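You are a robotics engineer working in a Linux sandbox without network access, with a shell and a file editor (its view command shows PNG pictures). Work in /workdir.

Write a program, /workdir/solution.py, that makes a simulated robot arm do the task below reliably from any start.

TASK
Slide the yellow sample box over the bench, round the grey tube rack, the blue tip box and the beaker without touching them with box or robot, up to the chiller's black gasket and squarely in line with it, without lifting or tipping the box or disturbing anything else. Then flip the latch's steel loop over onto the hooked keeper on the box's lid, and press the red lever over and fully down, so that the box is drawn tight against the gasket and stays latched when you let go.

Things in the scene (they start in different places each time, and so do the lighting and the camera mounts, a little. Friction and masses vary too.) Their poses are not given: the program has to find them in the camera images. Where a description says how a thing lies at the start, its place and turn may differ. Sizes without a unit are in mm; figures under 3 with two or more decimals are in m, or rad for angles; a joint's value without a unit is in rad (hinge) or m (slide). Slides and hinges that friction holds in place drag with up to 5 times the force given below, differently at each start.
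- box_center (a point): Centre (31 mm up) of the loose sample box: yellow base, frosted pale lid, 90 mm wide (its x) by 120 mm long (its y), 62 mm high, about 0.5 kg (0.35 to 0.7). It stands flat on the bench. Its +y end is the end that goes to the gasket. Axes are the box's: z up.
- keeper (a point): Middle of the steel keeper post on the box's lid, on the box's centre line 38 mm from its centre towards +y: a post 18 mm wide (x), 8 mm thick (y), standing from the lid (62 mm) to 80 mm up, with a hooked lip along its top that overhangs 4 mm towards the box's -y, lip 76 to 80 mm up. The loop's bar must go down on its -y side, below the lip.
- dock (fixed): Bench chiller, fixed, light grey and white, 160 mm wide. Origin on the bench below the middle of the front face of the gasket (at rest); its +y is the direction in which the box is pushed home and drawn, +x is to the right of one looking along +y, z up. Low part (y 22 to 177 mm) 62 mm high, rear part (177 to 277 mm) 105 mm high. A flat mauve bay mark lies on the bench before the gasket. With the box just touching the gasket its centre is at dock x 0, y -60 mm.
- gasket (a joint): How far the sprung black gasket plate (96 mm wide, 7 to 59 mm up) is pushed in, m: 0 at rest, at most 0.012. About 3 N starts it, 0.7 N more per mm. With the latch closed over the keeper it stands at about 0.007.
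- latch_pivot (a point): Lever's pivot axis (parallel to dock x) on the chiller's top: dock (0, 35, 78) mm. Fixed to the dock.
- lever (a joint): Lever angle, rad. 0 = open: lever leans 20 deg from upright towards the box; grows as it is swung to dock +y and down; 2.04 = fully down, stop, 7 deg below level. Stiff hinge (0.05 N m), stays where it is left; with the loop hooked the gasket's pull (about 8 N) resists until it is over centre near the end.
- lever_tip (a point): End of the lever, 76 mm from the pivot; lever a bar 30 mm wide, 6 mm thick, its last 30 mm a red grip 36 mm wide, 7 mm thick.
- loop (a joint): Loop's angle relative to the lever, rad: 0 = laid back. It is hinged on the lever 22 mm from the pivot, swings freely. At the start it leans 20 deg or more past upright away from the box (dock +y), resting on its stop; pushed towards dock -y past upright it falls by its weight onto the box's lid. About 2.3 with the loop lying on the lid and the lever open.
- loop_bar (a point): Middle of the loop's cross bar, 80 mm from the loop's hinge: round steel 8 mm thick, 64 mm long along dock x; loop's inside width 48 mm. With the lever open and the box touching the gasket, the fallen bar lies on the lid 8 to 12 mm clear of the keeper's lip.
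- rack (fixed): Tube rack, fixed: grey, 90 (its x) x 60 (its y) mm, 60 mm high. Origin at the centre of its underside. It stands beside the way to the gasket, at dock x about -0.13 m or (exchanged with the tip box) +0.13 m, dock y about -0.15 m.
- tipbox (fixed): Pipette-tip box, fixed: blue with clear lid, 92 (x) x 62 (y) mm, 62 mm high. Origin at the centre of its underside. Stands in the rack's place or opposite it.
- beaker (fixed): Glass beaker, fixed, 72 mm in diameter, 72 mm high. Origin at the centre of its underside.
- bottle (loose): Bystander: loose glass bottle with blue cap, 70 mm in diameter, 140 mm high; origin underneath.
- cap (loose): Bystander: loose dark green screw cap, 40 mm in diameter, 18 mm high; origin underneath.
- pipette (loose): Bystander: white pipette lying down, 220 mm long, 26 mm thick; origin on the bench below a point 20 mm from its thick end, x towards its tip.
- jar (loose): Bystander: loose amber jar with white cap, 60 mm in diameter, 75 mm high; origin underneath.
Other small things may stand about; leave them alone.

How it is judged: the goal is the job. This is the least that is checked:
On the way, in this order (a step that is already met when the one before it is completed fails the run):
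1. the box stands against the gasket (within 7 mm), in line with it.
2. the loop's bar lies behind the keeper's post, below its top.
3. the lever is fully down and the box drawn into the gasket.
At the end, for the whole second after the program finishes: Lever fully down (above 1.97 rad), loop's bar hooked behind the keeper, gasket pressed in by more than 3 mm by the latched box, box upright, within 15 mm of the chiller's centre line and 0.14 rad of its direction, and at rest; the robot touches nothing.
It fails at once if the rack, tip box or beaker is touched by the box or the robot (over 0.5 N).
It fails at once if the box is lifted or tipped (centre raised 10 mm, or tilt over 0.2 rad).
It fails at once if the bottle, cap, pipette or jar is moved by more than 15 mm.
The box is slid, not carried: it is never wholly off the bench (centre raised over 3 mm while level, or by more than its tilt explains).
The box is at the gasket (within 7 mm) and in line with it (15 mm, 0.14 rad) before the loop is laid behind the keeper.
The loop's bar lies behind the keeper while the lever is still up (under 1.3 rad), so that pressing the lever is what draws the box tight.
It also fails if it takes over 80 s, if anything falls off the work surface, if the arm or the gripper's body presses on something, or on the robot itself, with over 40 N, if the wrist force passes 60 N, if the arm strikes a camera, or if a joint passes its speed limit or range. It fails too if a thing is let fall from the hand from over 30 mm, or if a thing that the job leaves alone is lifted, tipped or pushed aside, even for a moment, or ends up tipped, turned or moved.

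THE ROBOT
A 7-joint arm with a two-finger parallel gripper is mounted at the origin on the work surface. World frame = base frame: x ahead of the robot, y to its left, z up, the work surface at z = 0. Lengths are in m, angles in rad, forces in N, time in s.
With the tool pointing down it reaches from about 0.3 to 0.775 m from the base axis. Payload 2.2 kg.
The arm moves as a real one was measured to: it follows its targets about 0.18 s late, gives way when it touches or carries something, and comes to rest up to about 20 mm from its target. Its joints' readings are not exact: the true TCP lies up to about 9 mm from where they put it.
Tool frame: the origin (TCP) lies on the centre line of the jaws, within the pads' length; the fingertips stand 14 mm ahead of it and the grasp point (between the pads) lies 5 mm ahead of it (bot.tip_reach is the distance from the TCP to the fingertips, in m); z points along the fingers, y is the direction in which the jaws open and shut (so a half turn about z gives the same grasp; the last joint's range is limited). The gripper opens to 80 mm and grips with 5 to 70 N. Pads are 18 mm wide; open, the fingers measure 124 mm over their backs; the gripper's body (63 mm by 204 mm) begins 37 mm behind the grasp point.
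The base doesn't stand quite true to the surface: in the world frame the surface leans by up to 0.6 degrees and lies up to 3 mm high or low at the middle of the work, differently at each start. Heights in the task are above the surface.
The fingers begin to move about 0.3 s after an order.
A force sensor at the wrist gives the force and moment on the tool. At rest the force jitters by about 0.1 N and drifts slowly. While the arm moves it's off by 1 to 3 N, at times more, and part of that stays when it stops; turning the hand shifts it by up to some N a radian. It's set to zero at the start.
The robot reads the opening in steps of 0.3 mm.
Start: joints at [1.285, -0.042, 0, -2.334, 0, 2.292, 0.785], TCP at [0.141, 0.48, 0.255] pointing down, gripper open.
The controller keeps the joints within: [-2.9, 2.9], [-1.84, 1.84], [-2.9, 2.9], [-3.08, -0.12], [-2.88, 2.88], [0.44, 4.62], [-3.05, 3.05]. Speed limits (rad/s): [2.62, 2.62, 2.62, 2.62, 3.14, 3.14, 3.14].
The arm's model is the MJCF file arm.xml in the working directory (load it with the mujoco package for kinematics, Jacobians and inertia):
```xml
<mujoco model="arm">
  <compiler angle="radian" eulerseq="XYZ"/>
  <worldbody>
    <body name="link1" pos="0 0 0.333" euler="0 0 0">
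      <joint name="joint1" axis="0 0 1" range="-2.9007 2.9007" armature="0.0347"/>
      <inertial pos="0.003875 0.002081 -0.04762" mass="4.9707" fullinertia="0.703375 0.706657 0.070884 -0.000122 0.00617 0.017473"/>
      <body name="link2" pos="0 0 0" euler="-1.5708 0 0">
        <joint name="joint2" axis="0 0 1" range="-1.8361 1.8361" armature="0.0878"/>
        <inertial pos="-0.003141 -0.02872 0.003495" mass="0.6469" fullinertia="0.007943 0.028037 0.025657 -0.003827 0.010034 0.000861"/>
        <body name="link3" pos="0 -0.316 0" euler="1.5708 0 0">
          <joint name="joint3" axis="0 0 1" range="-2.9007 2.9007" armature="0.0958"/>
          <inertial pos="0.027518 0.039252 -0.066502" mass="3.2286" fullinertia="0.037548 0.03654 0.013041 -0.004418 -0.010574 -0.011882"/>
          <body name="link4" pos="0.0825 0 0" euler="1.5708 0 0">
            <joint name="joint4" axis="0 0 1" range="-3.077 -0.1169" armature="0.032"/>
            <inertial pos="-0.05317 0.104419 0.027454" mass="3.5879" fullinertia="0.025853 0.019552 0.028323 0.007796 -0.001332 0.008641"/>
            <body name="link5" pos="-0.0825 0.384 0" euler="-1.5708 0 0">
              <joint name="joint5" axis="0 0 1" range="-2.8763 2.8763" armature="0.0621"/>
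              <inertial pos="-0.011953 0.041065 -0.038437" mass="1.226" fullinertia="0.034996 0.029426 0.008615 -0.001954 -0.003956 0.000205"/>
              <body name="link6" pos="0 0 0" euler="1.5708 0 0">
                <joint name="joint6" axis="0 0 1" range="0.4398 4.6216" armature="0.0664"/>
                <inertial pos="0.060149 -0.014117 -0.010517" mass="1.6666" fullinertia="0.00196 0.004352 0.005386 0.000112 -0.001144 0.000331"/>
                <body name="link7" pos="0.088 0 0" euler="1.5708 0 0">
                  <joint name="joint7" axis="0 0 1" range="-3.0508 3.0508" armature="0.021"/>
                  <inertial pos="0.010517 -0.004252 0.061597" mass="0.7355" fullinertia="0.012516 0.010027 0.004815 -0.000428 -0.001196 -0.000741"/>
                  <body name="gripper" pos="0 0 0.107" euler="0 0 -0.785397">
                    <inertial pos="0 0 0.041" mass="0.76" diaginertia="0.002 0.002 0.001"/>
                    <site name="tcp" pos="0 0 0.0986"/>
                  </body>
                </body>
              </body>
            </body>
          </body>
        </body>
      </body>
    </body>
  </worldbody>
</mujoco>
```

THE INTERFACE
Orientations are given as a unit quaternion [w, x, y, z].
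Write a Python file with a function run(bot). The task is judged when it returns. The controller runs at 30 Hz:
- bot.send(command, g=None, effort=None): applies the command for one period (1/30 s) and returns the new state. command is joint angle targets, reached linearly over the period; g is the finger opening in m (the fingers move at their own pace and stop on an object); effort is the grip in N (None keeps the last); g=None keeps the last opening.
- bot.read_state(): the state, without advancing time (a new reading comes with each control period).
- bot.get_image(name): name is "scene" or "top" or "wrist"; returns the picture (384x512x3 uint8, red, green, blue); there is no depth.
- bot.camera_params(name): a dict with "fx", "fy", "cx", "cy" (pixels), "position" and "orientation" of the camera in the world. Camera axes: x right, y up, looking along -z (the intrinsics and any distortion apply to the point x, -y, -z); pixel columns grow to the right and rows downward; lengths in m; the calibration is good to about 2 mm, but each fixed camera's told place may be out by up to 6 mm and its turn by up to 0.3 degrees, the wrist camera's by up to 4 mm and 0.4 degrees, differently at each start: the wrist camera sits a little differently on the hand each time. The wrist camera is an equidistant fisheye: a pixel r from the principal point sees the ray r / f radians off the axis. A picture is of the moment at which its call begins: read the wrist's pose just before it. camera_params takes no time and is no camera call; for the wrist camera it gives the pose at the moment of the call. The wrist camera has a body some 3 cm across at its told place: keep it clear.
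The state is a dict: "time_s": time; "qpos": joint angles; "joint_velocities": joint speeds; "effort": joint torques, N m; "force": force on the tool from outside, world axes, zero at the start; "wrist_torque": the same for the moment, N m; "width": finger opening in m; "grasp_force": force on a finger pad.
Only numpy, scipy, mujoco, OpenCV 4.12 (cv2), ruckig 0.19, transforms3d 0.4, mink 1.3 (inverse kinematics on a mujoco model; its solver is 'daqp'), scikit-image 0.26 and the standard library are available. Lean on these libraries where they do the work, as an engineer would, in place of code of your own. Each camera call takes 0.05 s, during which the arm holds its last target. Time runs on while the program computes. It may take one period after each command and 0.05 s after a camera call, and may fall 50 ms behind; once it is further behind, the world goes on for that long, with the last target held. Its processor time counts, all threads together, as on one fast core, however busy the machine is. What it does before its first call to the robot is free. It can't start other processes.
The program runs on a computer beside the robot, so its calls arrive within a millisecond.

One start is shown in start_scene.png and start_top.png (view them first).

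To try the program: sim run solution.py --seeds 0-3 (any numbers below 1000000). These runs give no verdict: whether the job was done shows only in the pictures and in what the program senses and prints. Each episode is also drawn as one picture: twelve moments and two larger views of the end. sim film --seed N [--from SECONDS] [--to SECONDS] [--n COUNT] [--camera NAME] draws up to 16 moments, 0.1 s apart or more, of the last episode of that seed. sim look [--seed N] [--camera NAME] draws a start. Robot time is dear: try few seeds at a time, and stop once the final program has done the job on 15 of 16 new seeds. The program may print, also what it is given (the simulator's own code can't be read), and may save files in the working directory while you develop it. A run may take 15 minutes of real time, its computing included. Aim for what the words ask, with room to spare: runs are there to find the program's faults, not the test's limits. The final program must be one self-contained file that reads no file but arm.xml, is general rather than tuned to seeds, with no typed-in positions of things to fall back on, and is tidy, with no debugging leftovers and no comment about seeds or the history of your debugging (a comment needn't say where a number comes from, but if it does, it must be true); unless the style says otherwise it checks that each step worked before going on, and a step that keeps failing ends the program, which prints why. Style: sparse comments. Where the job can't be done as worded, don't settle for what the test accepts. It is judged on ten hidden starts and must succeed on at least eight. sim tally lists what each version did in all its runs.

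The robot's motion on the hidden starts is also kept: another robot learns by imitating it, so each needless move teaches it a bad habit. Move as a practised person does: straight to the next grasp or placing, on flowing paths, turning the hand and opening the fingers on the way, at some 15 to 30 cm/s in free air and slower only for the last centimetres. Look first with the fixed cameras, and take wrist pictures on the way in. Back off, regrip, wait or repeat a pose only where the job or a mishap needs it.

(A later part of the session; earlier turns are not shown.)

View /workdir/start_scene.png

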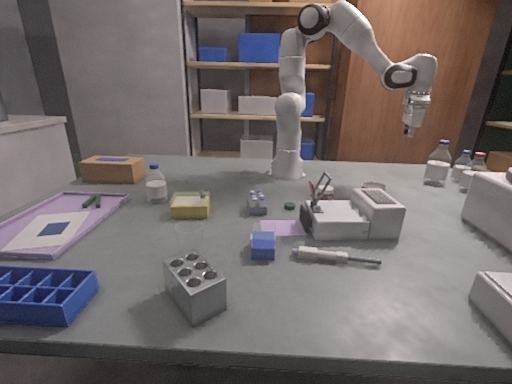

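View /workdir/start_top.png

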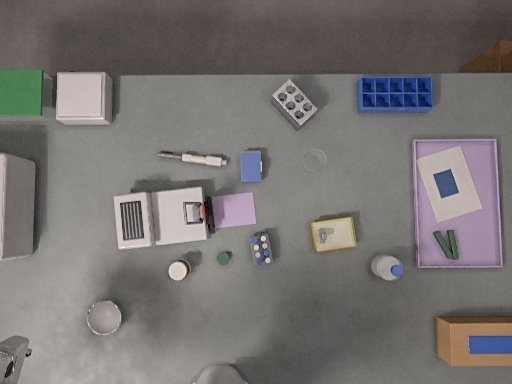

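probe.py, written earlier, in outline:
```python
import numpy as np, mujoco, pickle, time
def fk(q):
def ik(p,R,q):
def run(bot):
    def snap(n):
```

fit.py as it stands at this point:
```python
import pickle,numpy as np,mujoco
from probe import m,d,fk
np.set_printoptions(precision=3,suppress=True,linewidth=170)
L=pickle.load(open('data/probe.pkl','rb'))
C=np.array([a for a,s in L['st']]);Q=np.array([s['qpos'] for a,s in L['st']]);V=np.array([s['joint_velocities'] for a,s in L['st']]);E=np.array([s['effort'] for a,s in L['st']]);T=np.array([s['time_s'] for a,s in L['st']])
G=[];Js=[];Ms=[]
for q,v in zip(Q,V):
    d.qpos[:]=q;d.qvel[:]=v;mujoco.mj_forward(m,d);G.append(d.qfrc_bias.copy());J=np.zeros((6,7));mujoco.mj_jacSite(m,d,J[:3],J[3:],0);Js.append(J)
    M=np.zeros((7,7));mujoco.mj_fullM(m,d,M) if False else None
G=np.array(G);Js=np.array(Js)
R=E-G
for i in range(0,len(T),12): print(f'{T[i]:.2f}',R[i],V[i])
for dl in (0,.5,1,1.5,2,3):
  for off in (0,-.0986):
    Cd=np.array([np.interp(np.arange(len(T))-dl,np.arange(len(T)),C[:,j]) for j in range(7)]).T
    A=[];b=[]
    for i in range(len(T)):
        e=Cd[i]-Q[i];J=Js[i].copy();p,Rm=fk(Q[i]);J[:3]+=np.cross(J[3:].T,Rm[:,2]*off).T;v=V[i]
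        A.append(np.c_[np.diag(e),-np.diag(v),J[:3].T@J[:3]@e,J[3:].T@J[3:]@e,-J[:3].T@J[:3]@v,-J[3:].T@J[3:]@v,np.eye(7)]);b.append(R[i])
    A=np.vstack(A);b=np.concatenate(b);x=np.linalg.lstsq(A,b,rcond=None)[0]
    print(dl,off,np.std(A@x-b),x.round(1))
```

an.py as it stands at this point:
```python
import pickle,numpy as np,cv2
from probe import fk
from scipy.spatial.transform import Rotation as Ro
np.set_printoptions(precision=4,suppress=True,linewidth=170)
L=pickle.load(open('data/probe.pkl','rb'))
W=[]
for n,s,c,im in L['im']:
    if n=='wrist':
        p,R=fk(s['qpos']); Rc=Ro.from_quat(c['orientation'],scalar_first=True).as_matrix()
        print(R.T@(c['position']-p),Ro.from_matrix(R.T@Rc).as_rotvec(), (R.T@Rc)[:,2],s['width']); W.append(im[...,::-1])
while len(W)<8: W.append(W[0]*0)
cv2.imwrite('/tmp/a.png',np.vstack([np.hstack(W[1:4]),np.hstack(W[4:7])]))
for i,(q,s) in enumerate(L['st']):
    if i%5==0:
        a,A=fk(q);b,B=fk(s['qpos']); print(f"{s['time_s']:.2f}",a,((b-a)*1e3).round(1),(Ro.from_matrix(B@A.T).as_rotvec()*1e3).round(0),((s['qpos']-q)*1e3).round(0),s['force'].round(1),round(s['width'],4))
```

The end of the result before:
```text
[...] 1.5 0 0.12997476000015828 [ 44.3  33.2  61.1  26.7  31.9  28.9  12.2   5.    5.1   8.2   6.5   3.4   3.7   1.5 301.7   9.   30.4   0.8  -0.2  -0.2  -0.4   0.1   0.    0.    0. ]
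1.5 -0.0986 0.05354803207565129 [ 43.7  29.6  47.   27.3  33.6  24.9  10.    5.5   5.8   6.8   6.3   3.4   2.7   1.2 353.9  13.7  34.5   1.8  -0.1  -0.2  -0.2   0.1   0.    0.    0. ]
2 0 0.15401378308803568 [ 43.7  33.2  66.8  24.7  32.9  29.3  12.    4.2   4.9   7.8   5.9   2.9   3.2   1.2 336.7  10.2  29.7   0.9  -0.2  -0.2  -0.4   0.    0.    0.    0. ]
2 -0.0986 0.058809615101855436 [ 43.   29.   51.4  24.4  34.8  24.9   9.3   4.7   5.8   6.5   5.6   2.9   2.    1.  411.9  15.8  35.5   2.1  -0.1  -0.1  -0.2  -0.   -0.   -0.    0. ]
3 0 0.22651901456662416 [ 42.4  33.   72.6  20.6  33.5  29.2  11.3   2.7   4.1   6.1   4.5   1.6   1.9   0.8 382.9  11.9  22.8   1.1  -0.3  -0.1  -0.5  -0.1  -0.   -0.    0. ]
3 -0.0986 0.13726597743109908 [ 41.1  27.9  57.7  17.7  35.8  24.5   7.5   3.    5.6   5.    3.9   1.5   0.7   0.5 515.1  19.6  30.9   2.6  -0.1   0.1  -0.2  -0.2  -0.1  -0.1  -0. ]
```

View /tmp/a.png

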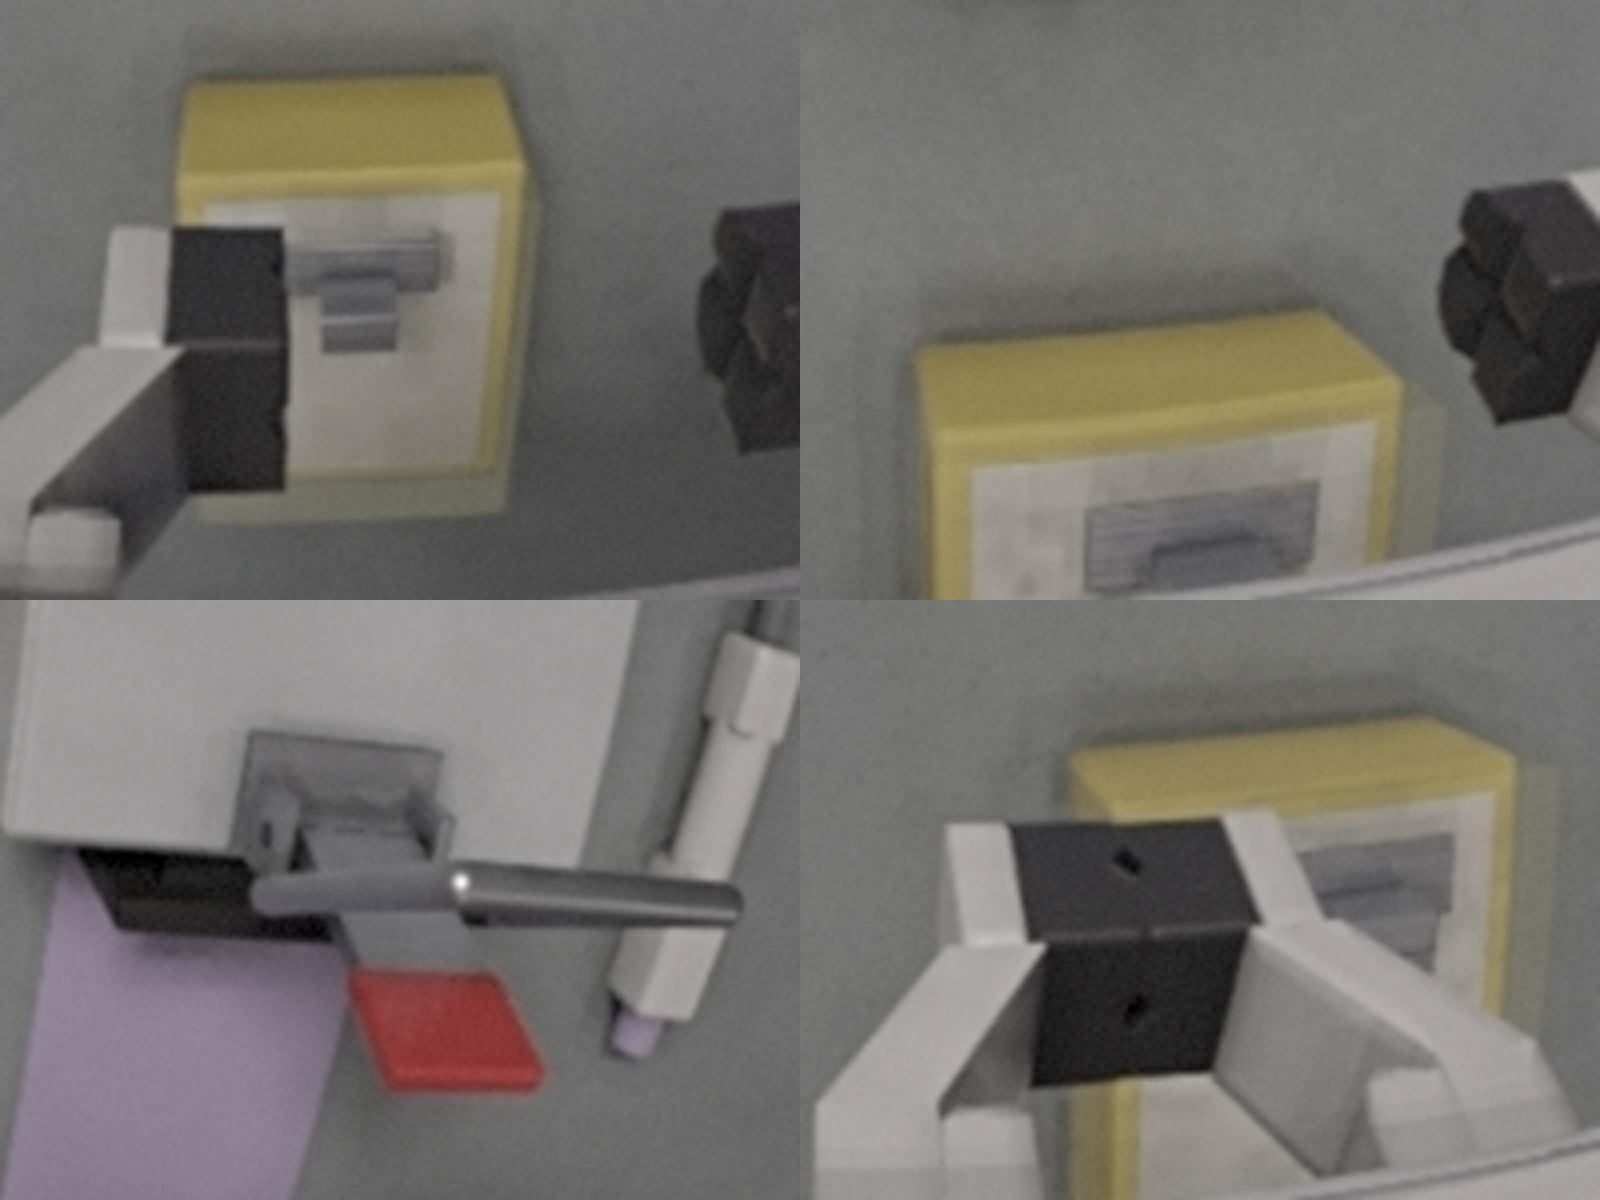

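```bash
cd /workdir; cat >> fit.py <<'E'
print('---')
Kq=np.array([40,30,50,25,35,25,10.]);Dq=np.array([4,6,5,5,3,2,1.])
for dl in (1.5,1.6,1.7,1.8,1.9):
    Cd=np.array([np.interp(np.arange(len(T))-dl,np.arange(len(T)),C[:,j]) for j in range(7)]).T
    A=[];b=[]
    for i in range(len(T)):
        e=Cd[i]-Q[i];J=Js[i].copy();p,Rm=fk(Q[i]);J[:3]+=np.cross(J[3:].T,Rm[:,2]*-.0986).T;v=V[i]
        A.append(np.c_[Kq*e,-Dq*v,J[:3].T@J[:3]@e,J[3:].T@J[3:]@e,-J[:3].T@J[:3]@v,-J[3:].T@J[3:]@v,np.eye(7)]);b.append(R[i])
    A=np.vstack(A);b=np.concatenate(b);x=np.linalg.lstsq(A,b,rcond=None)[0]
    print(dl,np.std(A@x-b),x.round(2))
Acc=np.gradient(V,T,axis=0);Tau=[]
for q,v,a in zip(Q,V,Acc):
    d.qpos[:]=q;d.qvel[:]=v;d.qacc[:]=a;mujoco.mj_inverse(m,d);Tau.append(d.qfrc_inverse.copy())
F=E-np.array(Tau)
for j in range(7):
    k=abs(V[:,j])>.015;A=np.c_[np.sign(V[k,j]),V[k,j],np.ones(k.sum())];x=np.linalg.lstsq(A,F[k,j],rcond=None)[0];print(j,x,np.std(A@x-F[k,j]),k.sum())
print(np.array([s['wrist_torque'] for a,s in L['st']])[::15])
E
python fit.py | sed -n '/---/,$p'
cat > geo.py <<'E'
import pickle,numpy as np,cv2
from scipy.spatial.transform import Rotation as Ro
L=pickle.load(open('data/probe.pkl','rb'))
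def proj(c,P,fish):
    R=Ro.from_quat(c['orientation'],scalar_first=True).as_matrix();v=(P-c['position'])@R*[1,-1,-1]
    r=np.hypot(v[...,0],v[...,1]);k=np.arctan2(r,v[...,2])/r if fish else 1/v[...,2]
    return np.stack([c['cx']+c['fx']*k*v[...,0],c['cy']+c['fy']*k*v[...,1]],-1)
def rect(i,x0,y0,w,h,z,res=.0005):
    n,s,c,im=L['im'][i];X,Y=np.meshgrid(x0+np.arange(int(w/res))*res,y0+h-np.arange(int(h/res))*res)
    uv=proj(c,np.dstack([X,Y,X*0+z]),n=='wrist').astype('f4');return cv2.remap(im[...,::-1],uv[...,0],uv[...,1],cv2.INTER_CUBIC)
if __name__=='__main__':
    a=np.hstack([rect(i,.45,-.05,.2,.25,0) for i in (0,3,4,8)])
    b=np.hstack([rect(i,.35,-.32,.2,.25,z) for i,z in ((0,.045),(4,0),(4,.045),(4,.062))])
    cv2.imwrite('/tmp/a.png',np.vstack([a,b]))
E
python geo.py
```

View /tmp/a.png

```text
---
1.5 0.08178119450917312 [  0.97   1.11 377.15  14.58  39.64   2.04  -0.17  -0.13  -0.12   0.06  -0.01  -0.     0.02]
1.6 0.07564366726208002 [  0.97   1.1  385.19  14.84  39.28   2.02  -0.17  -0.11  -0.12   0.04  -0.01  -0.     0.02]
1.7 0.07121360193125681 [  0.97   1.08 393.29  15.1   38.87   2.    -0.17  -0.1   -0.12   0.02  -0.01  -0.01   0.01]
1.8 0.06900709339728724 [  0.98   1.07 401.4   15.37  38.42   1.97  -0.17  -0.09  -0.12  -0.    -0.01  -0.01   0.01]
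1.9 0.06942846793678309 [  0.98   1.05 409.5   15.64  37.92   1.95  -0.17  -0.08  -0.12  -0.02  -0.01  -0.02   0.01]
0 [ 0.764  0.372 -0.544] 0.10046049359114986 183
1 [ 1.269  0.518 -1.452] 0.1704798561451006 189
2 [ 0.584  0.121 -0.284] 0.12578470627465452 191
3 [0.988 0.609 1.077] 0.08680016075322404 147
4 [0.801 0.074 0.025] 0.01975317208153031 163
5 [ 0.609 -0.309 -0.068] 0.04741197805557429 76
6 [ 0.51  -0.006  0.002] 0.01894021803537471 173
[[-0.001  0.005  0.001]
 [ 0.061  0.063 -0.006]
 [ 0.064 -0.002  0.002]
 [-0.035 -0.05  -0.003]
 [-0.135 -0.028 -0.001]
 [-0.056 -0.016  0.003]
 [-0.03   0.012 -0.003]
 [ 0.033  0.023  0.007]
 [-0.009 -0.014  0.001]
 [-0.125 -0.019 -0.   ]
 [-0.054 -0.032  0.003]
 [-0.043 -0.03  -0.002]
 [-0.178 -0.077 -0.011]
 [-0.674  0.075  0.04 ]
 [-0.626 -0.008  0.008]
 [-0.633 -0.004  0.005]
 [-0.637 -0.002  0.009]
 [-0.632 -0.035  0.009]
 [-0.629 -0.036  0.002]
 [-0.641 -0.031  0.01 ]
 [-0.654 -0.006  0.017]
 [-0.636 -0.005  0.004]
 [-0.633  0.004  0.008]
 [-0.627  0.008  0.008]
 [-0.632 -0.015  0.002]
 [-0.655 -0.013  0.003]
 [-0.644 -0.019  0.005]]
```

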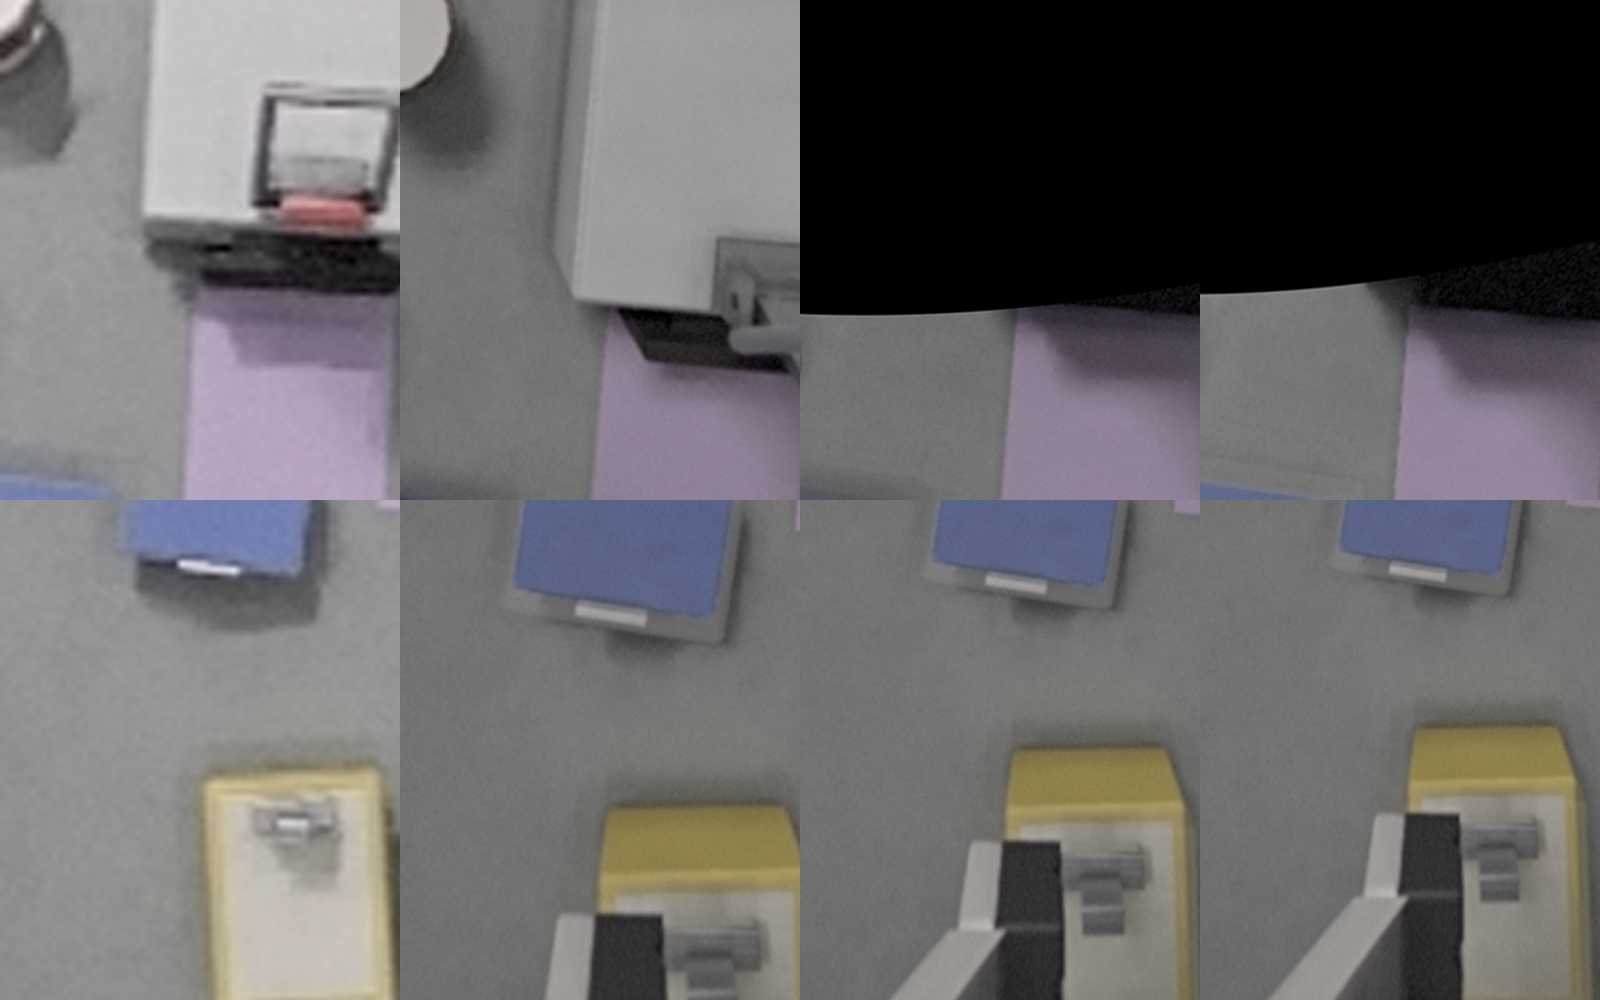

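```bash
cd /workdir; cat > meas.py <<'E'
import pickle,numpy as np,cv2
from scipy.spatial.transform import Rotation as Ro
from scipy.optimize import least_squares
from scipy.ndimage import map_coordinates
from geo import proj,L
from probe import fk
np.set_printoptions(precision=4,suppress=True,linewidth=170)
def Rz(a): return Ro.from_rotvec([0,0,a]).as_matrix()
def sil(lo,hi,eye,n=14):
    out=[];b=np.array([lo,hi],float);u=np.linspace(.1,.9,n)
    for ax in range(3):
        j,k=(ax+1)%3,(ax+2)%3
        for sj in (0,1):
            for sk in (0,1):
                fj=(eye[j]-b[sj,j])*(2*sj-1)>0;fk_=(eye[k]-b[sk,k])*(2*sk-1)>0
                if fj!=fk_ and b[1,ax]-b[0,ax]>.004: out.append((ax,sj,sk))
    return out
def pts(lo,hi,es,n=14):
    b=np.array([lo,hi],float);P=[];T=[]
    for ax,sj,sk in es:
        p=np.zeros((n,3));p[:,ax]=b[0,ax]+(b[1,ax]-b[0,ax])*np.linspace(.1,.9,n);p[:,(ax+1)%3]=b[sj,(ax+1)%3];p[:,(ax+2)%3]=b[sk,(ax+2)%3];P.append(p);T.append(np.tile(np.eye(3)[ax],(n,1)))
    return np.vstack(P),np.vstack(T),np.tile(b.mean(0),(n*len(es),1))
def fit(idx,boxes,x,free,chan,reach,thr,it=5):
    x=np.array(x,float);vis={}
    for r in np.linspace(reach,4,it):
        obs=[]
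        for i in idx:
            n,s,c,im=L['im'][i];ch=im.astype('f4')@np.array(chan,'f4');fish=n=='wrist';vis[i]=cv2.resize(im[...,::-1],None,fx=3,fy=3)
            for bi,(lo,hi,sg) in enumerate(boxes(x)):
                R=Rz(x[3]);es=sil(lo,hi,R.T@(c['position']-x[:3]));P,T,C=pts(lo,hi,es)
                f=lambda P:proj(c,P@R.T+x[:3],fish);uv=f(P);t=f(P+T*.001)-uv;N=t[:,::-1]*[1,-1];N/=np.linalg.norm(N,axis=1)[:,None];N*=np.sign(((uv-f(C))*N).sum(1))[:,None]*sg
                o=np.arange(-r-1.5,r+1.6,.5);S=uv[:,None]+N[:,None]*o[:,None];pr=map_coordinates(ch,[S[...,1],S[...,0]],order=1,cval=np.nan)
                g=np.nan_to_num(pr[:,:-6]-pr[:,6:]);k=g.argmax(1);ok=g.max(1)>thr
                w=np.clip(g-.6*g.max(1)[:,None],0,None)*(abs(np.arange(g.shape[1])-k[:,None])<=5);dd=(w*o[3:-3]).sum(1)/(w.sum(1)+1e-9)
                e=uv+N*dd[:,None];obs.append((c,fish,bi,es,e,N,ok))
                for a,b_,q in zip(uv,e,ok):
                    cv2.circle(vis[i],tuple(int(v) for v in a*3+1),1,(0,0,255),-1)
                    if q: cv2.circle(vis[i],tuple(int(v) for v in b_*3+1),1,(0,255,0),-1)
        def res(z):
            y=x.copy();y[free]=z;o=[]
            for c,fish,bi,es,e,N,ok in obs:
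                lo,hi,_=boxes(y)[bi];o.append(((proj(c,pts(lo,hi,es)[0]@Rz(y[3]).T+y[:3],fish)-e)*N).sum(1)[ok])
            return np.concatenate(o)
        s=least_squares(res,x[free],loss='cauchy',f_scale=.5 if r<6 else 2,x_scale=.001);x[free]=s.x
    print(idx,x,len(s.fun),np.median(abs(s.fun)).round(2));return x,vis
if __name__=='__main__':
  mark=lambda x:[([-x[4]/2,-x[5],0],[x[4]/2,0,1e-4],1)]
  M=[.5,-1,.5]
  fit([0],mark,[.59,.06,0,-.04,.1,.12],[0,1,3,4,5],M,6,6)
  fit([3,4,5,6,7,8],mark,[.6,.05,0,-.04,.1,.12],[0,1,2,3,4,5],M,12,6)
  box=lambda x:[([-x[4]/2,-x[5]/2,0],[x[4]/2,x[5]/2,x[6]],1),([-x[7]/2,-x[8]/2,x[9]-1e-4],[x[7]/2,x[8]/2,x[9]],-1)]
  Y=[.5,.5,-1]
  fit([0],box,[.492,-.262,0,.05,.09,.12,.045,.076,.106,.046],[0,1,3,4,5,7,8],Y,4,12)
  x,v=fit([3,4,5,6,7,8],box,[.498,-.272,0,.05,.09,.12,.045,.076,.106,.046],[0,1,2,3,4,5,6,7,8,9],Y,10,15,8)
  cv2.imwrite('/tmp/a.png',np.hstack([v[4][700:,600:1100],v[5][700:,850:1350],v[8][700:,750:1250]]))
  fit([1],box,[.492,-.262,0,.05,.09,.12,.045,.076,.106,.046],[0,1,2,3,6],Y,4,12)
E
python meas.py
```

View /tmp/a.png

```text
[0] [ 0.5983  0.0544  0.     -0.0597  0.101   0.1311] 56 0.09
[3, 4, 5, 6, 7, 8] [ 0.6073  0.0441 -0.0028 -0.0812  0.1031  0.1374] 244 0.3
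[0] [ 0.4993 -0.2682  0.      0.0583  0.0949  0.1232  0.045   0.0667  0.0977  0.046 ] 140 0.21
[3, 4, 5, 6, 7, 8] [ 0.4981 -0.2443 -0.0051  0.0183  0.0908  0.0337  0.0458  0.0785  0.022   0.0466] 429 0.45
[1] [ 0.4658 -0.2756 -0.0022  0.0314  0.09    0.12    0.0603  0.076   0.106   0.046 ] 91 0.22
```

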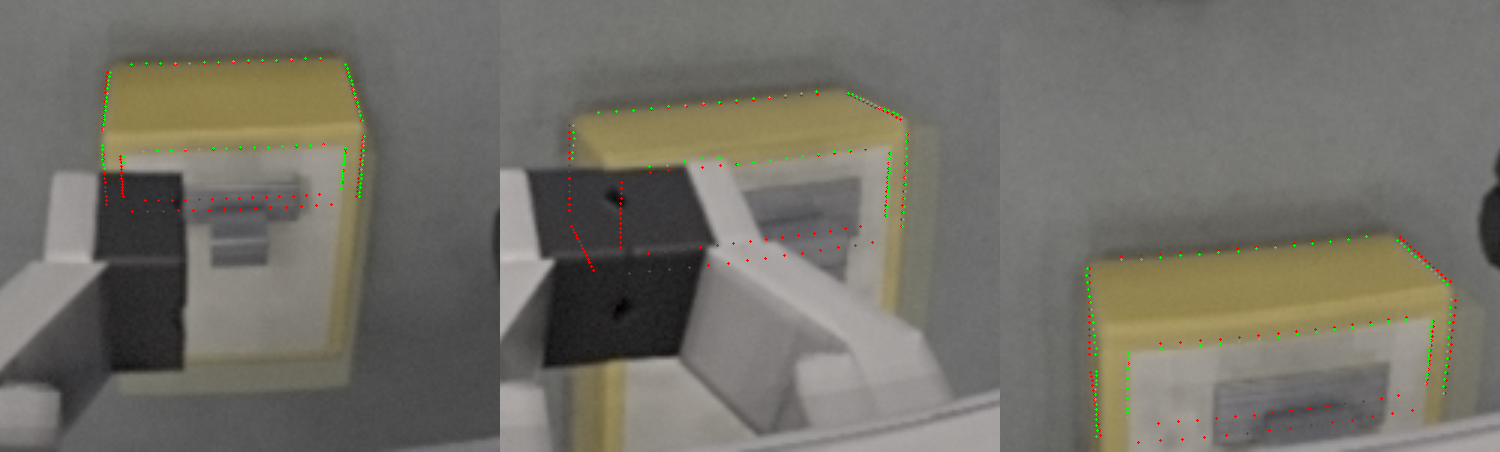

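```bash
cd /workdir; cat > meas2.py <<'E'
from meas import *
box=lambda x:[([-x[4]/2,-x[5]/2,0],[x[4]/2,x[5]/2,x[6]],1),([-x[7]/2,-x[8]/2,x[9]-1e-4],[x[7]/2,x[8]/2,x[9]],-1)]
Y=[.5,.5,-1]
x0=[.500,-.285,0,.035,.09,.12,.047,.076,.106,.046]
for ids in ([4],[3],[8],[4,8],[3,4,5,6,7,8]):
  x,v=fit(ids,box,x0,[0,1,2,3,6,7,8,9],Y,10,8,8)
x,v=fit([3,4,5,6,7,8],box,x,[0,1,2,3,4,5,6,7,8,9],Y,4,8,3)
A=np.hstack([v[4][700:,600:1100],v[5][700:,850:1350],v[8][700:,750:1250]])
mark=lambda x:[([-x[4]/2,-x[5],0],[x[4]/2,0,1e-4],1)]
M=[.5,-1,.5]
for i in range(3,9):
  x,w=fit([i],mark,[.607,.044,-.003,-.08,.103,.137],[0,1,3,4,5],M,8,6)
  if i==4: B=w[4][:452,900:1400]
  if i==8: C=w[8][:452,1036:]
x,w=fit([0],mark,[.59,.06,0,-.04,.1,.12],[0,1,3,4,5],M,6,6)
cv2.imwrite('/tmp/a.png',np.vstack([A,np.hstack([B,C,w[0][400:852,400:900]])]))
E
python meas2.py
```

View /tmp/a.png

```text
[4] [ 0.4998 -0.2865 -0.0043  0.0298  0.09    0.12    0.0508  0.0772  0.1073  0.0462] 92 0.12
[3] [ 0.494  -0.2871 -0.0045  0.0113  0.09    0.12    0.0589  0.0739  0.1203  0.0506] 69 0.08
[8] [ 0.5011 -0.2903 -0.0109  0.0337  0.09    0.12    0.0475  0.0804  0.1061  0.0463] 62 0.08
[4, 8] [ 0.5    -0.2893 -0.0085  0.0313  0.09    0.12    0.0541  0.0786  0.1079  0.0474] 153 0.25
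[3, 4, 5, 6, 7, 8] [ 0.5002 -0.2878 -0.0055  0.0368  0.09    0.12    0.0466  0.0771  0.1078  0.0464] 343 0.49
[3, 4, 5, 6, 7, 8] [ 0.5001 -0.287  -0.0058  0.0358  0.0904  0.1179  0.0465  0.077   0.1072  0.0472] 345 0.46
[3] [ 0.5973 -0.0656 -0.003  -0.0979  0.1051  0.0274] 42 0.09
[4] [ 0.6051 -0.0346 -0.003  -0.0881  0.1056  0.0563] 42 0.09
[5] [ 0.6078  0.0443 -0.003  -0.0806  0.1029  0.1378] 42 0.12
[6] [ 0.5981 -0.0772 -0.003  -0.083   0.1035  0.016 ] 42 0.1
[7] [ 0.5952 -0.1101 -0.003  -0.0859  0.1039 -0.0173] 42 0.06
[8] [ 0.5959 -0.0985 -0.003  -0.0848  0.1038 -0.0059] 42 0.08
[0] [ 0.5983  0.0544  0.     -0.0597  0.101   0.1311] 56 0.09
```

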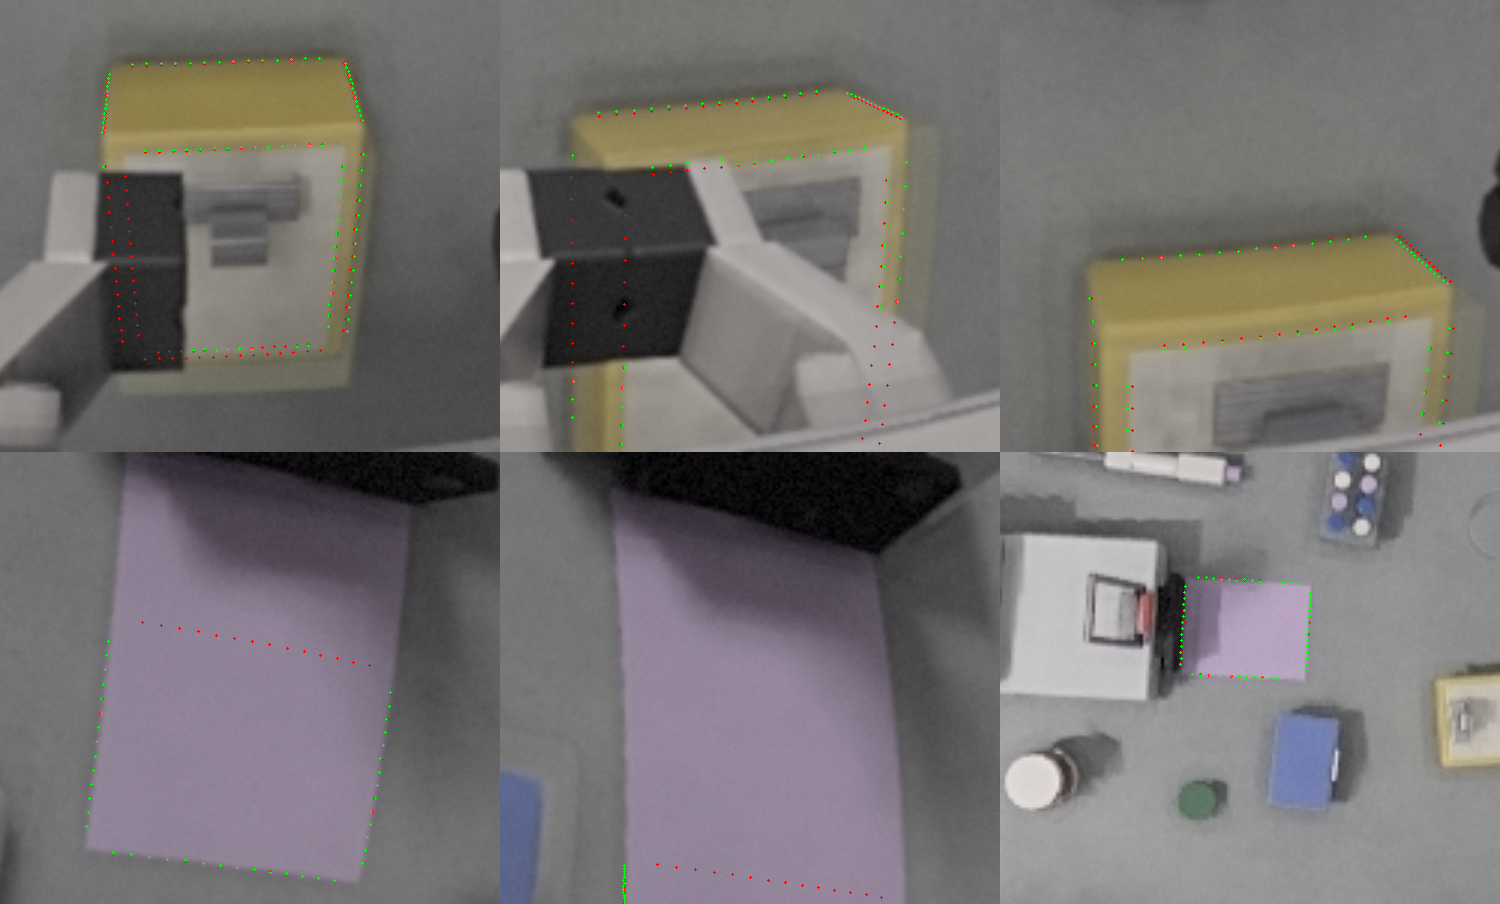

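```bash
cd /workdir; cat > meas3.py <<'E'
from meas import *
import meas
import copy
orig=copy.deepcopy(L['im'])
for i in range(2,9):
    n,s,c,im=L['im'][i];p,R=fk(s['qpos']);c=dict(c);Rc=Ro.from_quat(c['orientation'],scalar_first=True).as_matrix()
    c['position']=R.T@(c['position']-p);c['orientation']=Ro.from_matrix(R.T@Rc).as_quat(scalar_first=True);L['im'][i]=(n,s,c,im)
V=[]
for i in (2,3,4,6,8):
    w=L['im'][i][1]['width']/2
    pad=lambda x:[([-x[6],w,.0136-x[5]],[x[6],w+x[4],.0136],1),([-x[6],-w-x[4],.0136-x[5]],[x[6],-w,.0136],1)]
    x,v=fit([i],pad,[0,0,0,0,.008,.018,.009],[0,1,2,4,5] if w>.01 else [0,1,2,4],[-1/3]*3,12,15,8)
    V.append(v[i][780:1130,400:1450])
cv2.imwrite('/tmp/a.png',np.vstack([V[0],V[2],V[3]]))
E
python meas3.py
```

View /tmp/a.png

```text
[2] [-0.0037  0.0014 -0.0044  0.      0.0094  0.0137  0.009 ] 168 0.36
[3] [-0.0043  0.0014 -0.0037  0.      0.0098  0.0139  0.009 ] 168 0.48
[4] [-0.0042  0.0016 -0.0038  0.      0.0095  0.0137  0.009 ] 168 0.36
[6] [-0.0134  0.0058  0.0076  0.      0.0093  0.018   0.009 ] 127 0.44
[8] [-0.0031  0.0013 -0.0051  0.      0.009   0.0135  0.009 ] 164 0.4
```

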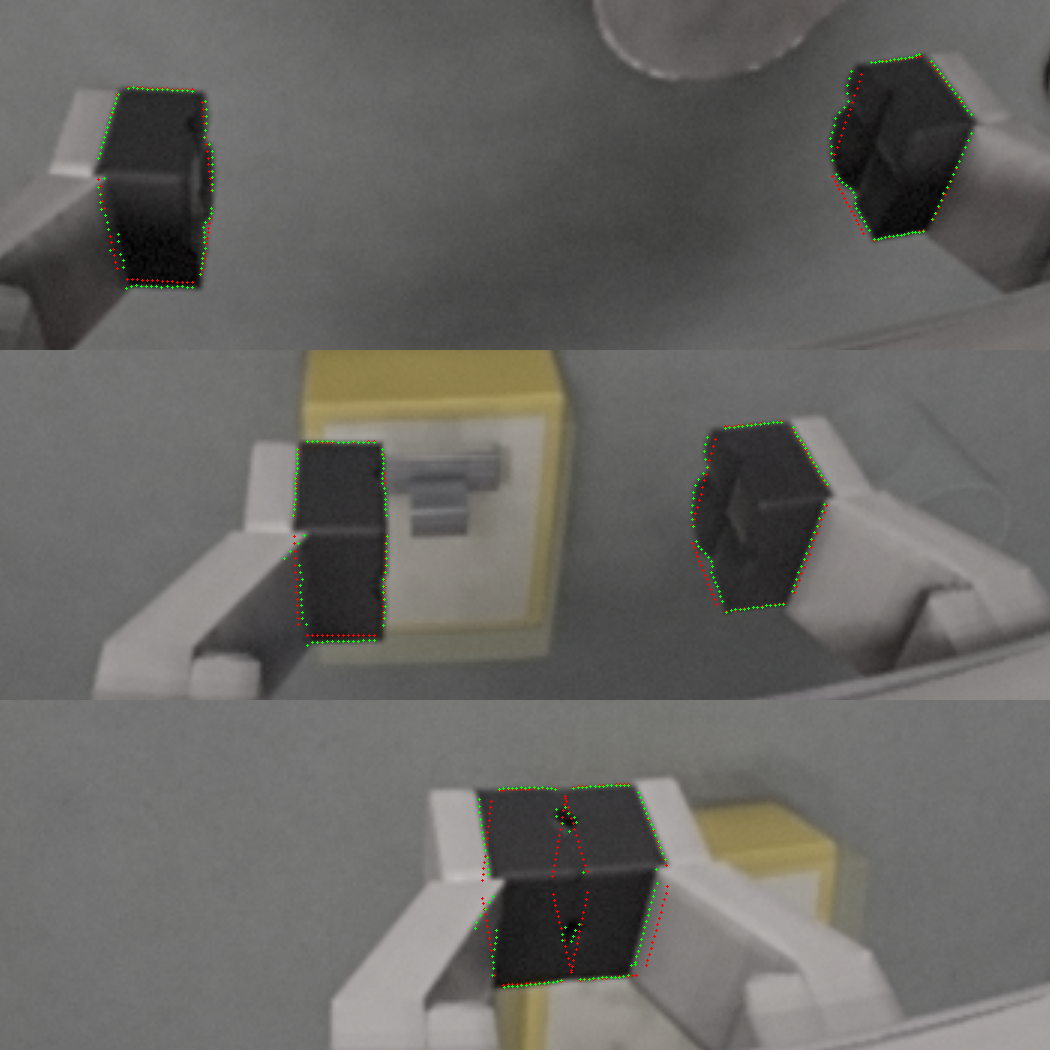

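```bash
cd /workdir; cat > probe2.py <<'E'
import pickle,hashlib
def run(bot):
    L=[]
    for n in ('top','scene','wrist'):
        s=bot.read_state(); c=bot.camera_params(n); L.append((n,s,c,bot.get_image(n)))
    k=hashlib.md5(L[0][2]['position'].tobytes()).hexdigest()[:6]
    pickle.dump(L,open(f'data/start_{k}.pkl','wb')); print(k)
E
sim run probe2.py --seeds 1-12 | grep -v -e peaks -e drawn -e printed | paste - - 
cat > meas4.py <<'E'
from meas import *
import glob
X=[];V=[]
for f in sorted(glob.glob('data/start_*.pkl')):
    n,s,c,im=pickle.load(open(f,'rb'))[2];p,R=fk(s['qpos']);c=dict(c);Rc=Ro.from_quat(c['orientation'],scalar_first=True).as_matrix()
    c['position']=R.T@(c['position']-p);c['orientation']=Ro.from_matrix(R.T@Rc).as_quat(scalar_first=True);L['im'][0]=(n,s,c,im)
    w=.04
    pad=lambda x:[([-x[6],w,.0136-x[5]],[x[6],w+x[4],.0136],1),([-x[6],-w-x[4],.0136-x[5]],[x[6],-w,.0136],1)]
    print(c['position'],(R.T@Rc)[:,2],c['fx'],s['width'],end=' ')
    x,v=fit([0],pad,[0,0,0,0,.009,.015,.009],[0,1,2],[-1/3]*3,16,15,8);X.append(x);V.append(cv2.resize(v[0][650:1150,350:1500],None,fx=.45,fy=.45))
print(np.mean(X,0),np.std(X,0))
cv2.imwrite('/tmp/a.png',np.vstack([np.hstack(V[i:i+3]) for i in range(0,12,3)]))
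E
python meas4.py
```

View /tmp/a.png

```text
seed 1: ran (1.45 s)	    253bff
seed 2: ran (1.45 s)	    33b2a2
seed 3: ran (1.45 s)	    9cae75
seed 4: ran (1.45 s)	    101081
seed 5: ran (1.45 s)	    3cf5c8
seed 6: ran (1.45 s)	    8aabef
seed 7: ran (1.45 s)	    1acbcc
seed 8: ran (1.45 s)	    01f370
seed 9: ran (1.45 s)	    6f87e8
seed 10: ran (1.45 s)	    f3a513
seed 11: ran (1.45 s)	    459a57
seed 12: ran (1.45 s)	    e0149d
12 run	
[ 0.0765 -0.0226 -0.0792] [ 0.3554 -0.0004 -0.9347] 331.30036139060417 0.08064 [0] [-0.0018 -0.002  -0.0041  0.      0.009   0.015   0.009 ] 168 1.0
[ 0.0765 -0.0226 -0.0792] [ 0.3554 -0.0004 -0.9347] 331.30036139060417 0.08064 [0] [ 0.0001 -0.0002  0.0006  0.      0.009   0.015   0.009 ] 157 0.74
[ 0.0765 -0.0226 -0.0792] [ 0.3554 -0.0004 -0.9347] 331.30036139060417 0.08064 [0] [-0.0006 -0.0014 -0.0039  0.      0.009   0.015   0.009 ] 168 0.89
[ 0.0765 -0.0226 -0.0792] [ 0.3554 -0.0004 -0.9347] 331.30036139060417 0.08064 [0] [-0.0023 -0.0029 -0.0035  0.      0.009   0.015   0.009 ] 168 0.64
[ 0.0765 -0.0226 -0.0792] [ 0.3554 -0.0004 -0.9347] 331.30036139060417 0.08064 [0] [-0.0038  0.0001 -0.0031  0.      0.009   0.015   0.009 ] 161 1.25
[ 0.0765 -0.0226 -0.0792] [ 0.3554 -0.0004 -0.9347] 331.30036139060417 0.08064 [0] [ 0.0017  0.0006 -0.0011  0.      0.009   0.015   0.009 ] 168 0.53
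[ 0.0765 -0.0226 -0.0792] [ 0.3554 -0.0004 -0.9347] 331.30036139060417 0.08064 [0] [-0.0038  0.0005 -0.0022  0.      0.009   0.015   0.009 ] 165 0.77
[ 0.0765 -0.0226 -0.0792] [ 0.3554 -0.0004 -0.9347] 331.30036139060417 0.08064 [0] [-0.0008  0.0012 -0.0041  0.      0.009   0.015   0.009 ] 168 0.44
[ 0.0765 -0.0226 -0.0792] [ 0.3554 -0.0004 -0.9347] 331.30036139060417 0.08064 [0] [-0.0004  0.001  -0.0057  0.      0.009   0.015   0.009 ] 162 0.52
[ 0.0765 -0.0226 -0.0792] [ 0.3554 -0.0004 -0.9347] 331.30036139060417 0.08064 [0] [-0.0005 -0.0001 -0.0046  0.      0.009   0.015   0.009 ] 166 0.88
[ 0.0765 -0.0226 -0.0792] [ 0.3554 -0.0004 -0.9347] 331.30036139060417 0.08064 [0] [ 0.0008 -0.0005 -0.005   0.      0.009   0.015   0.009 ] 164 0.78
[ 0.0765 -0.0226 -0.0792] [ 0.3554 -0.0004 -0.9347] 331.30036139060417 0.08064 [0] [-0.0033 -0.0027 -0.001   0.      0.009   0.015   0.009 ] 168 0.58
[-0.0012 -0.0005 -0.0031  0.      0.009   0.015   0.009 ] [0.0017 0.0014 0.0018 0.     0.     0.     0.    ]
```

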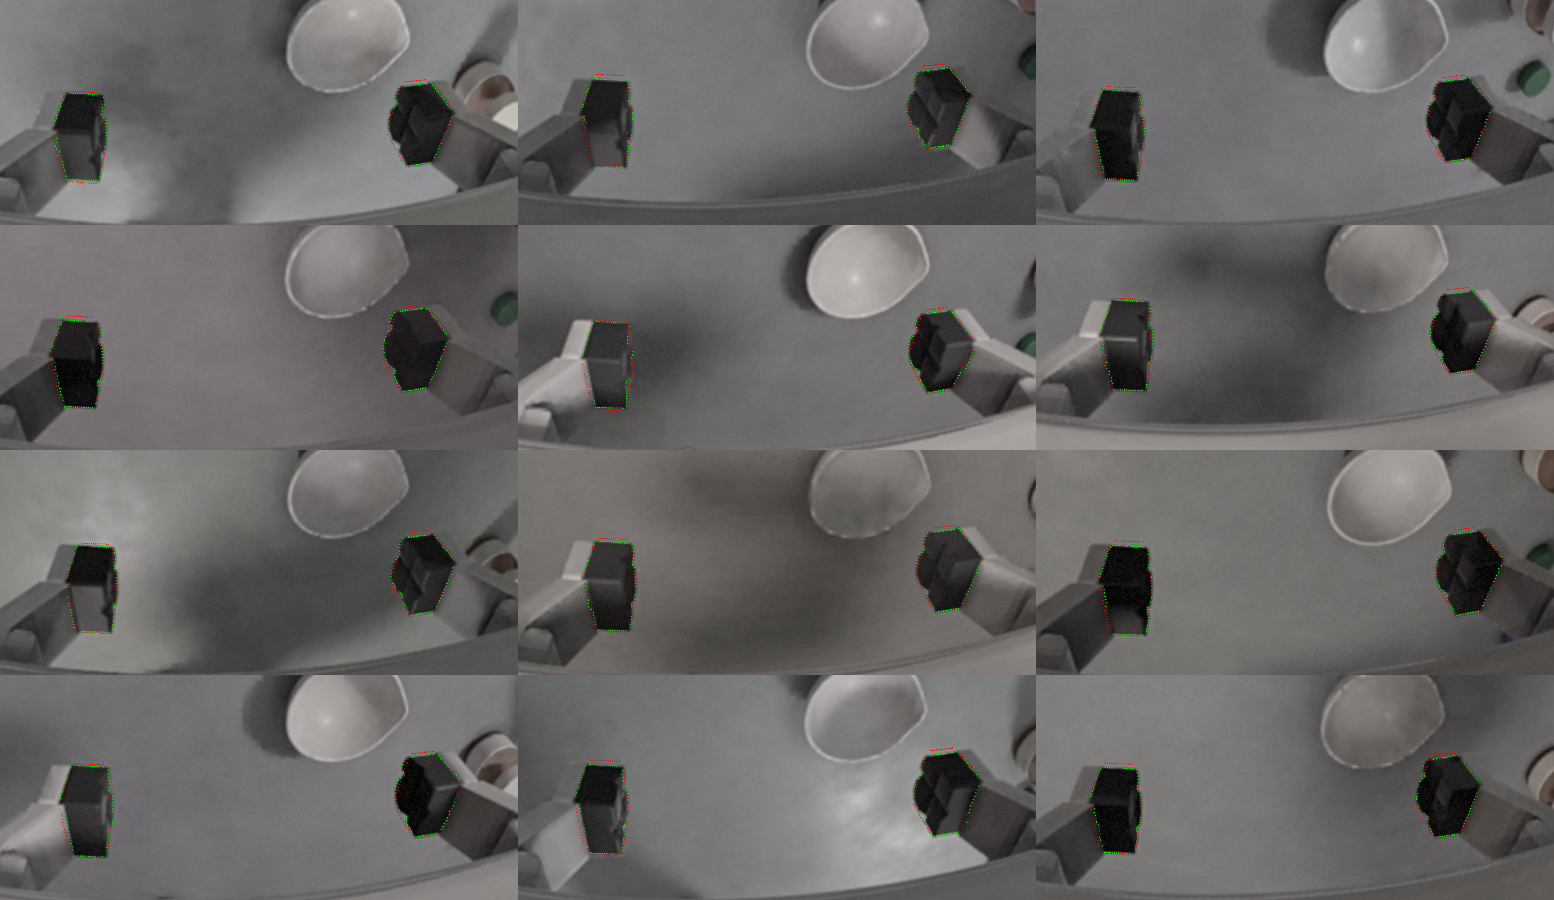

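```bash
cd /workdir; cat > meas4.py <<'E'
from meas import *
import glob,io,contextlib
S=[]
for f in sorted(glob.glob('data/start_*.pkl'))+[None]:
    n,s,c,im=pickle.load(open(f,'rb'))[2] if f else pickle.load(open('data/probe.pkl','rb'))['im'][2];p,R=fk(s['qpos']);c=dict(c);Rc=Ro.from_quat(c['orientation'],scalar_first=True).as_matrix()
    c['position']=R.T@(c['position']-p);c['orientation']=Ro.from_matrix(R.T@Rc).as_quat(scalar_first=True);S.append((n,s,c,im))
pad=lambda x:[([-x[6],x[7],x[8]],[x[6],x[4],x[5]],1),([-x[6],-x[4],x[8]],[x[6],-x[7],x[5]],1)]
D=np.array([0,0,0,0,.049,.0096,.009,.04,-.0044])
for it in range(4):
    X=[];Z=[];V=[]
    for s in S:
        L['im'][0]=s
        with contextlib.redirect_stdout(io.StringIO()):
            x,v=fit([0],pad,D,[0,1,2],[-1/3]*3,16,12,6);X.append(x[:3].copy());V.append(cv2.resize(v[0][650:1150,350:1500],None,fx=.45,fy=.45))
            z,v=fit([0],pad,x,[4,5,7,8],[-1/3]*3,4,12,2);Z.append(z)
    D[4:]=np.median(Z,0)[4:];mu=np.mean(X,0);D[[5,8]]+=mu[2]
    print(D[4:],mu,np.std(X,0))
print(np.array(X),np.linalg.norm(X,axis=1))
E
python meas4.py
```

```text
[ 0.049   0.0092  0.009   0.04   -0.0046] [-0.0014 -0.0004 -0.0003] [0.0017 0.0014 0.0017]
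[ 0.0491  0.0091  0.009   0.04   -0.0045] [-0.0014 -0.0004  0.    ] [0.0017 0.0014 0.0017]
[ 0.0491  0.0091  0.009   0.0401 -0.0045] [-0.0014 -0.0004  0.    ] [0.0017 0.0014 0.0017]
[ 0.0491  0.0091  0.009   0.0402 -0.0045] [-0.0014 -0.0004 -0.    ] [0.0017 0.0014 0.0017]
[[-0.0018 -0.0019 -0.0008]
 [-0.0003 -0.0002  0.0035]
 [-0.0007 -0.0014 -0.0007]
 [-0.0025 -0.0029 -0.0003]
 [-0.0039  0.0001  0.0007]
 [ 0.0017  0.0006  0.0021]
 [-0.0039  0.0006  0.001 ]
 [-0.0009  0.0012 -0.001 ]
 [-0.0005  0.0011 -0.0026]
 [-0.0004 -0.     -0.0013]
 [ 0.0006 -0.0004 -0.0019]
 [-0.0035 -0.0027  0.0022]
 [-0.0028  0.0012 -0.0009]] [0.0028 0.0035 0.0017 0.0038 0.0039 0.0027 0.004  0.0018 0.0028 0.0014 0.0021 0.0049 0.0032]
```

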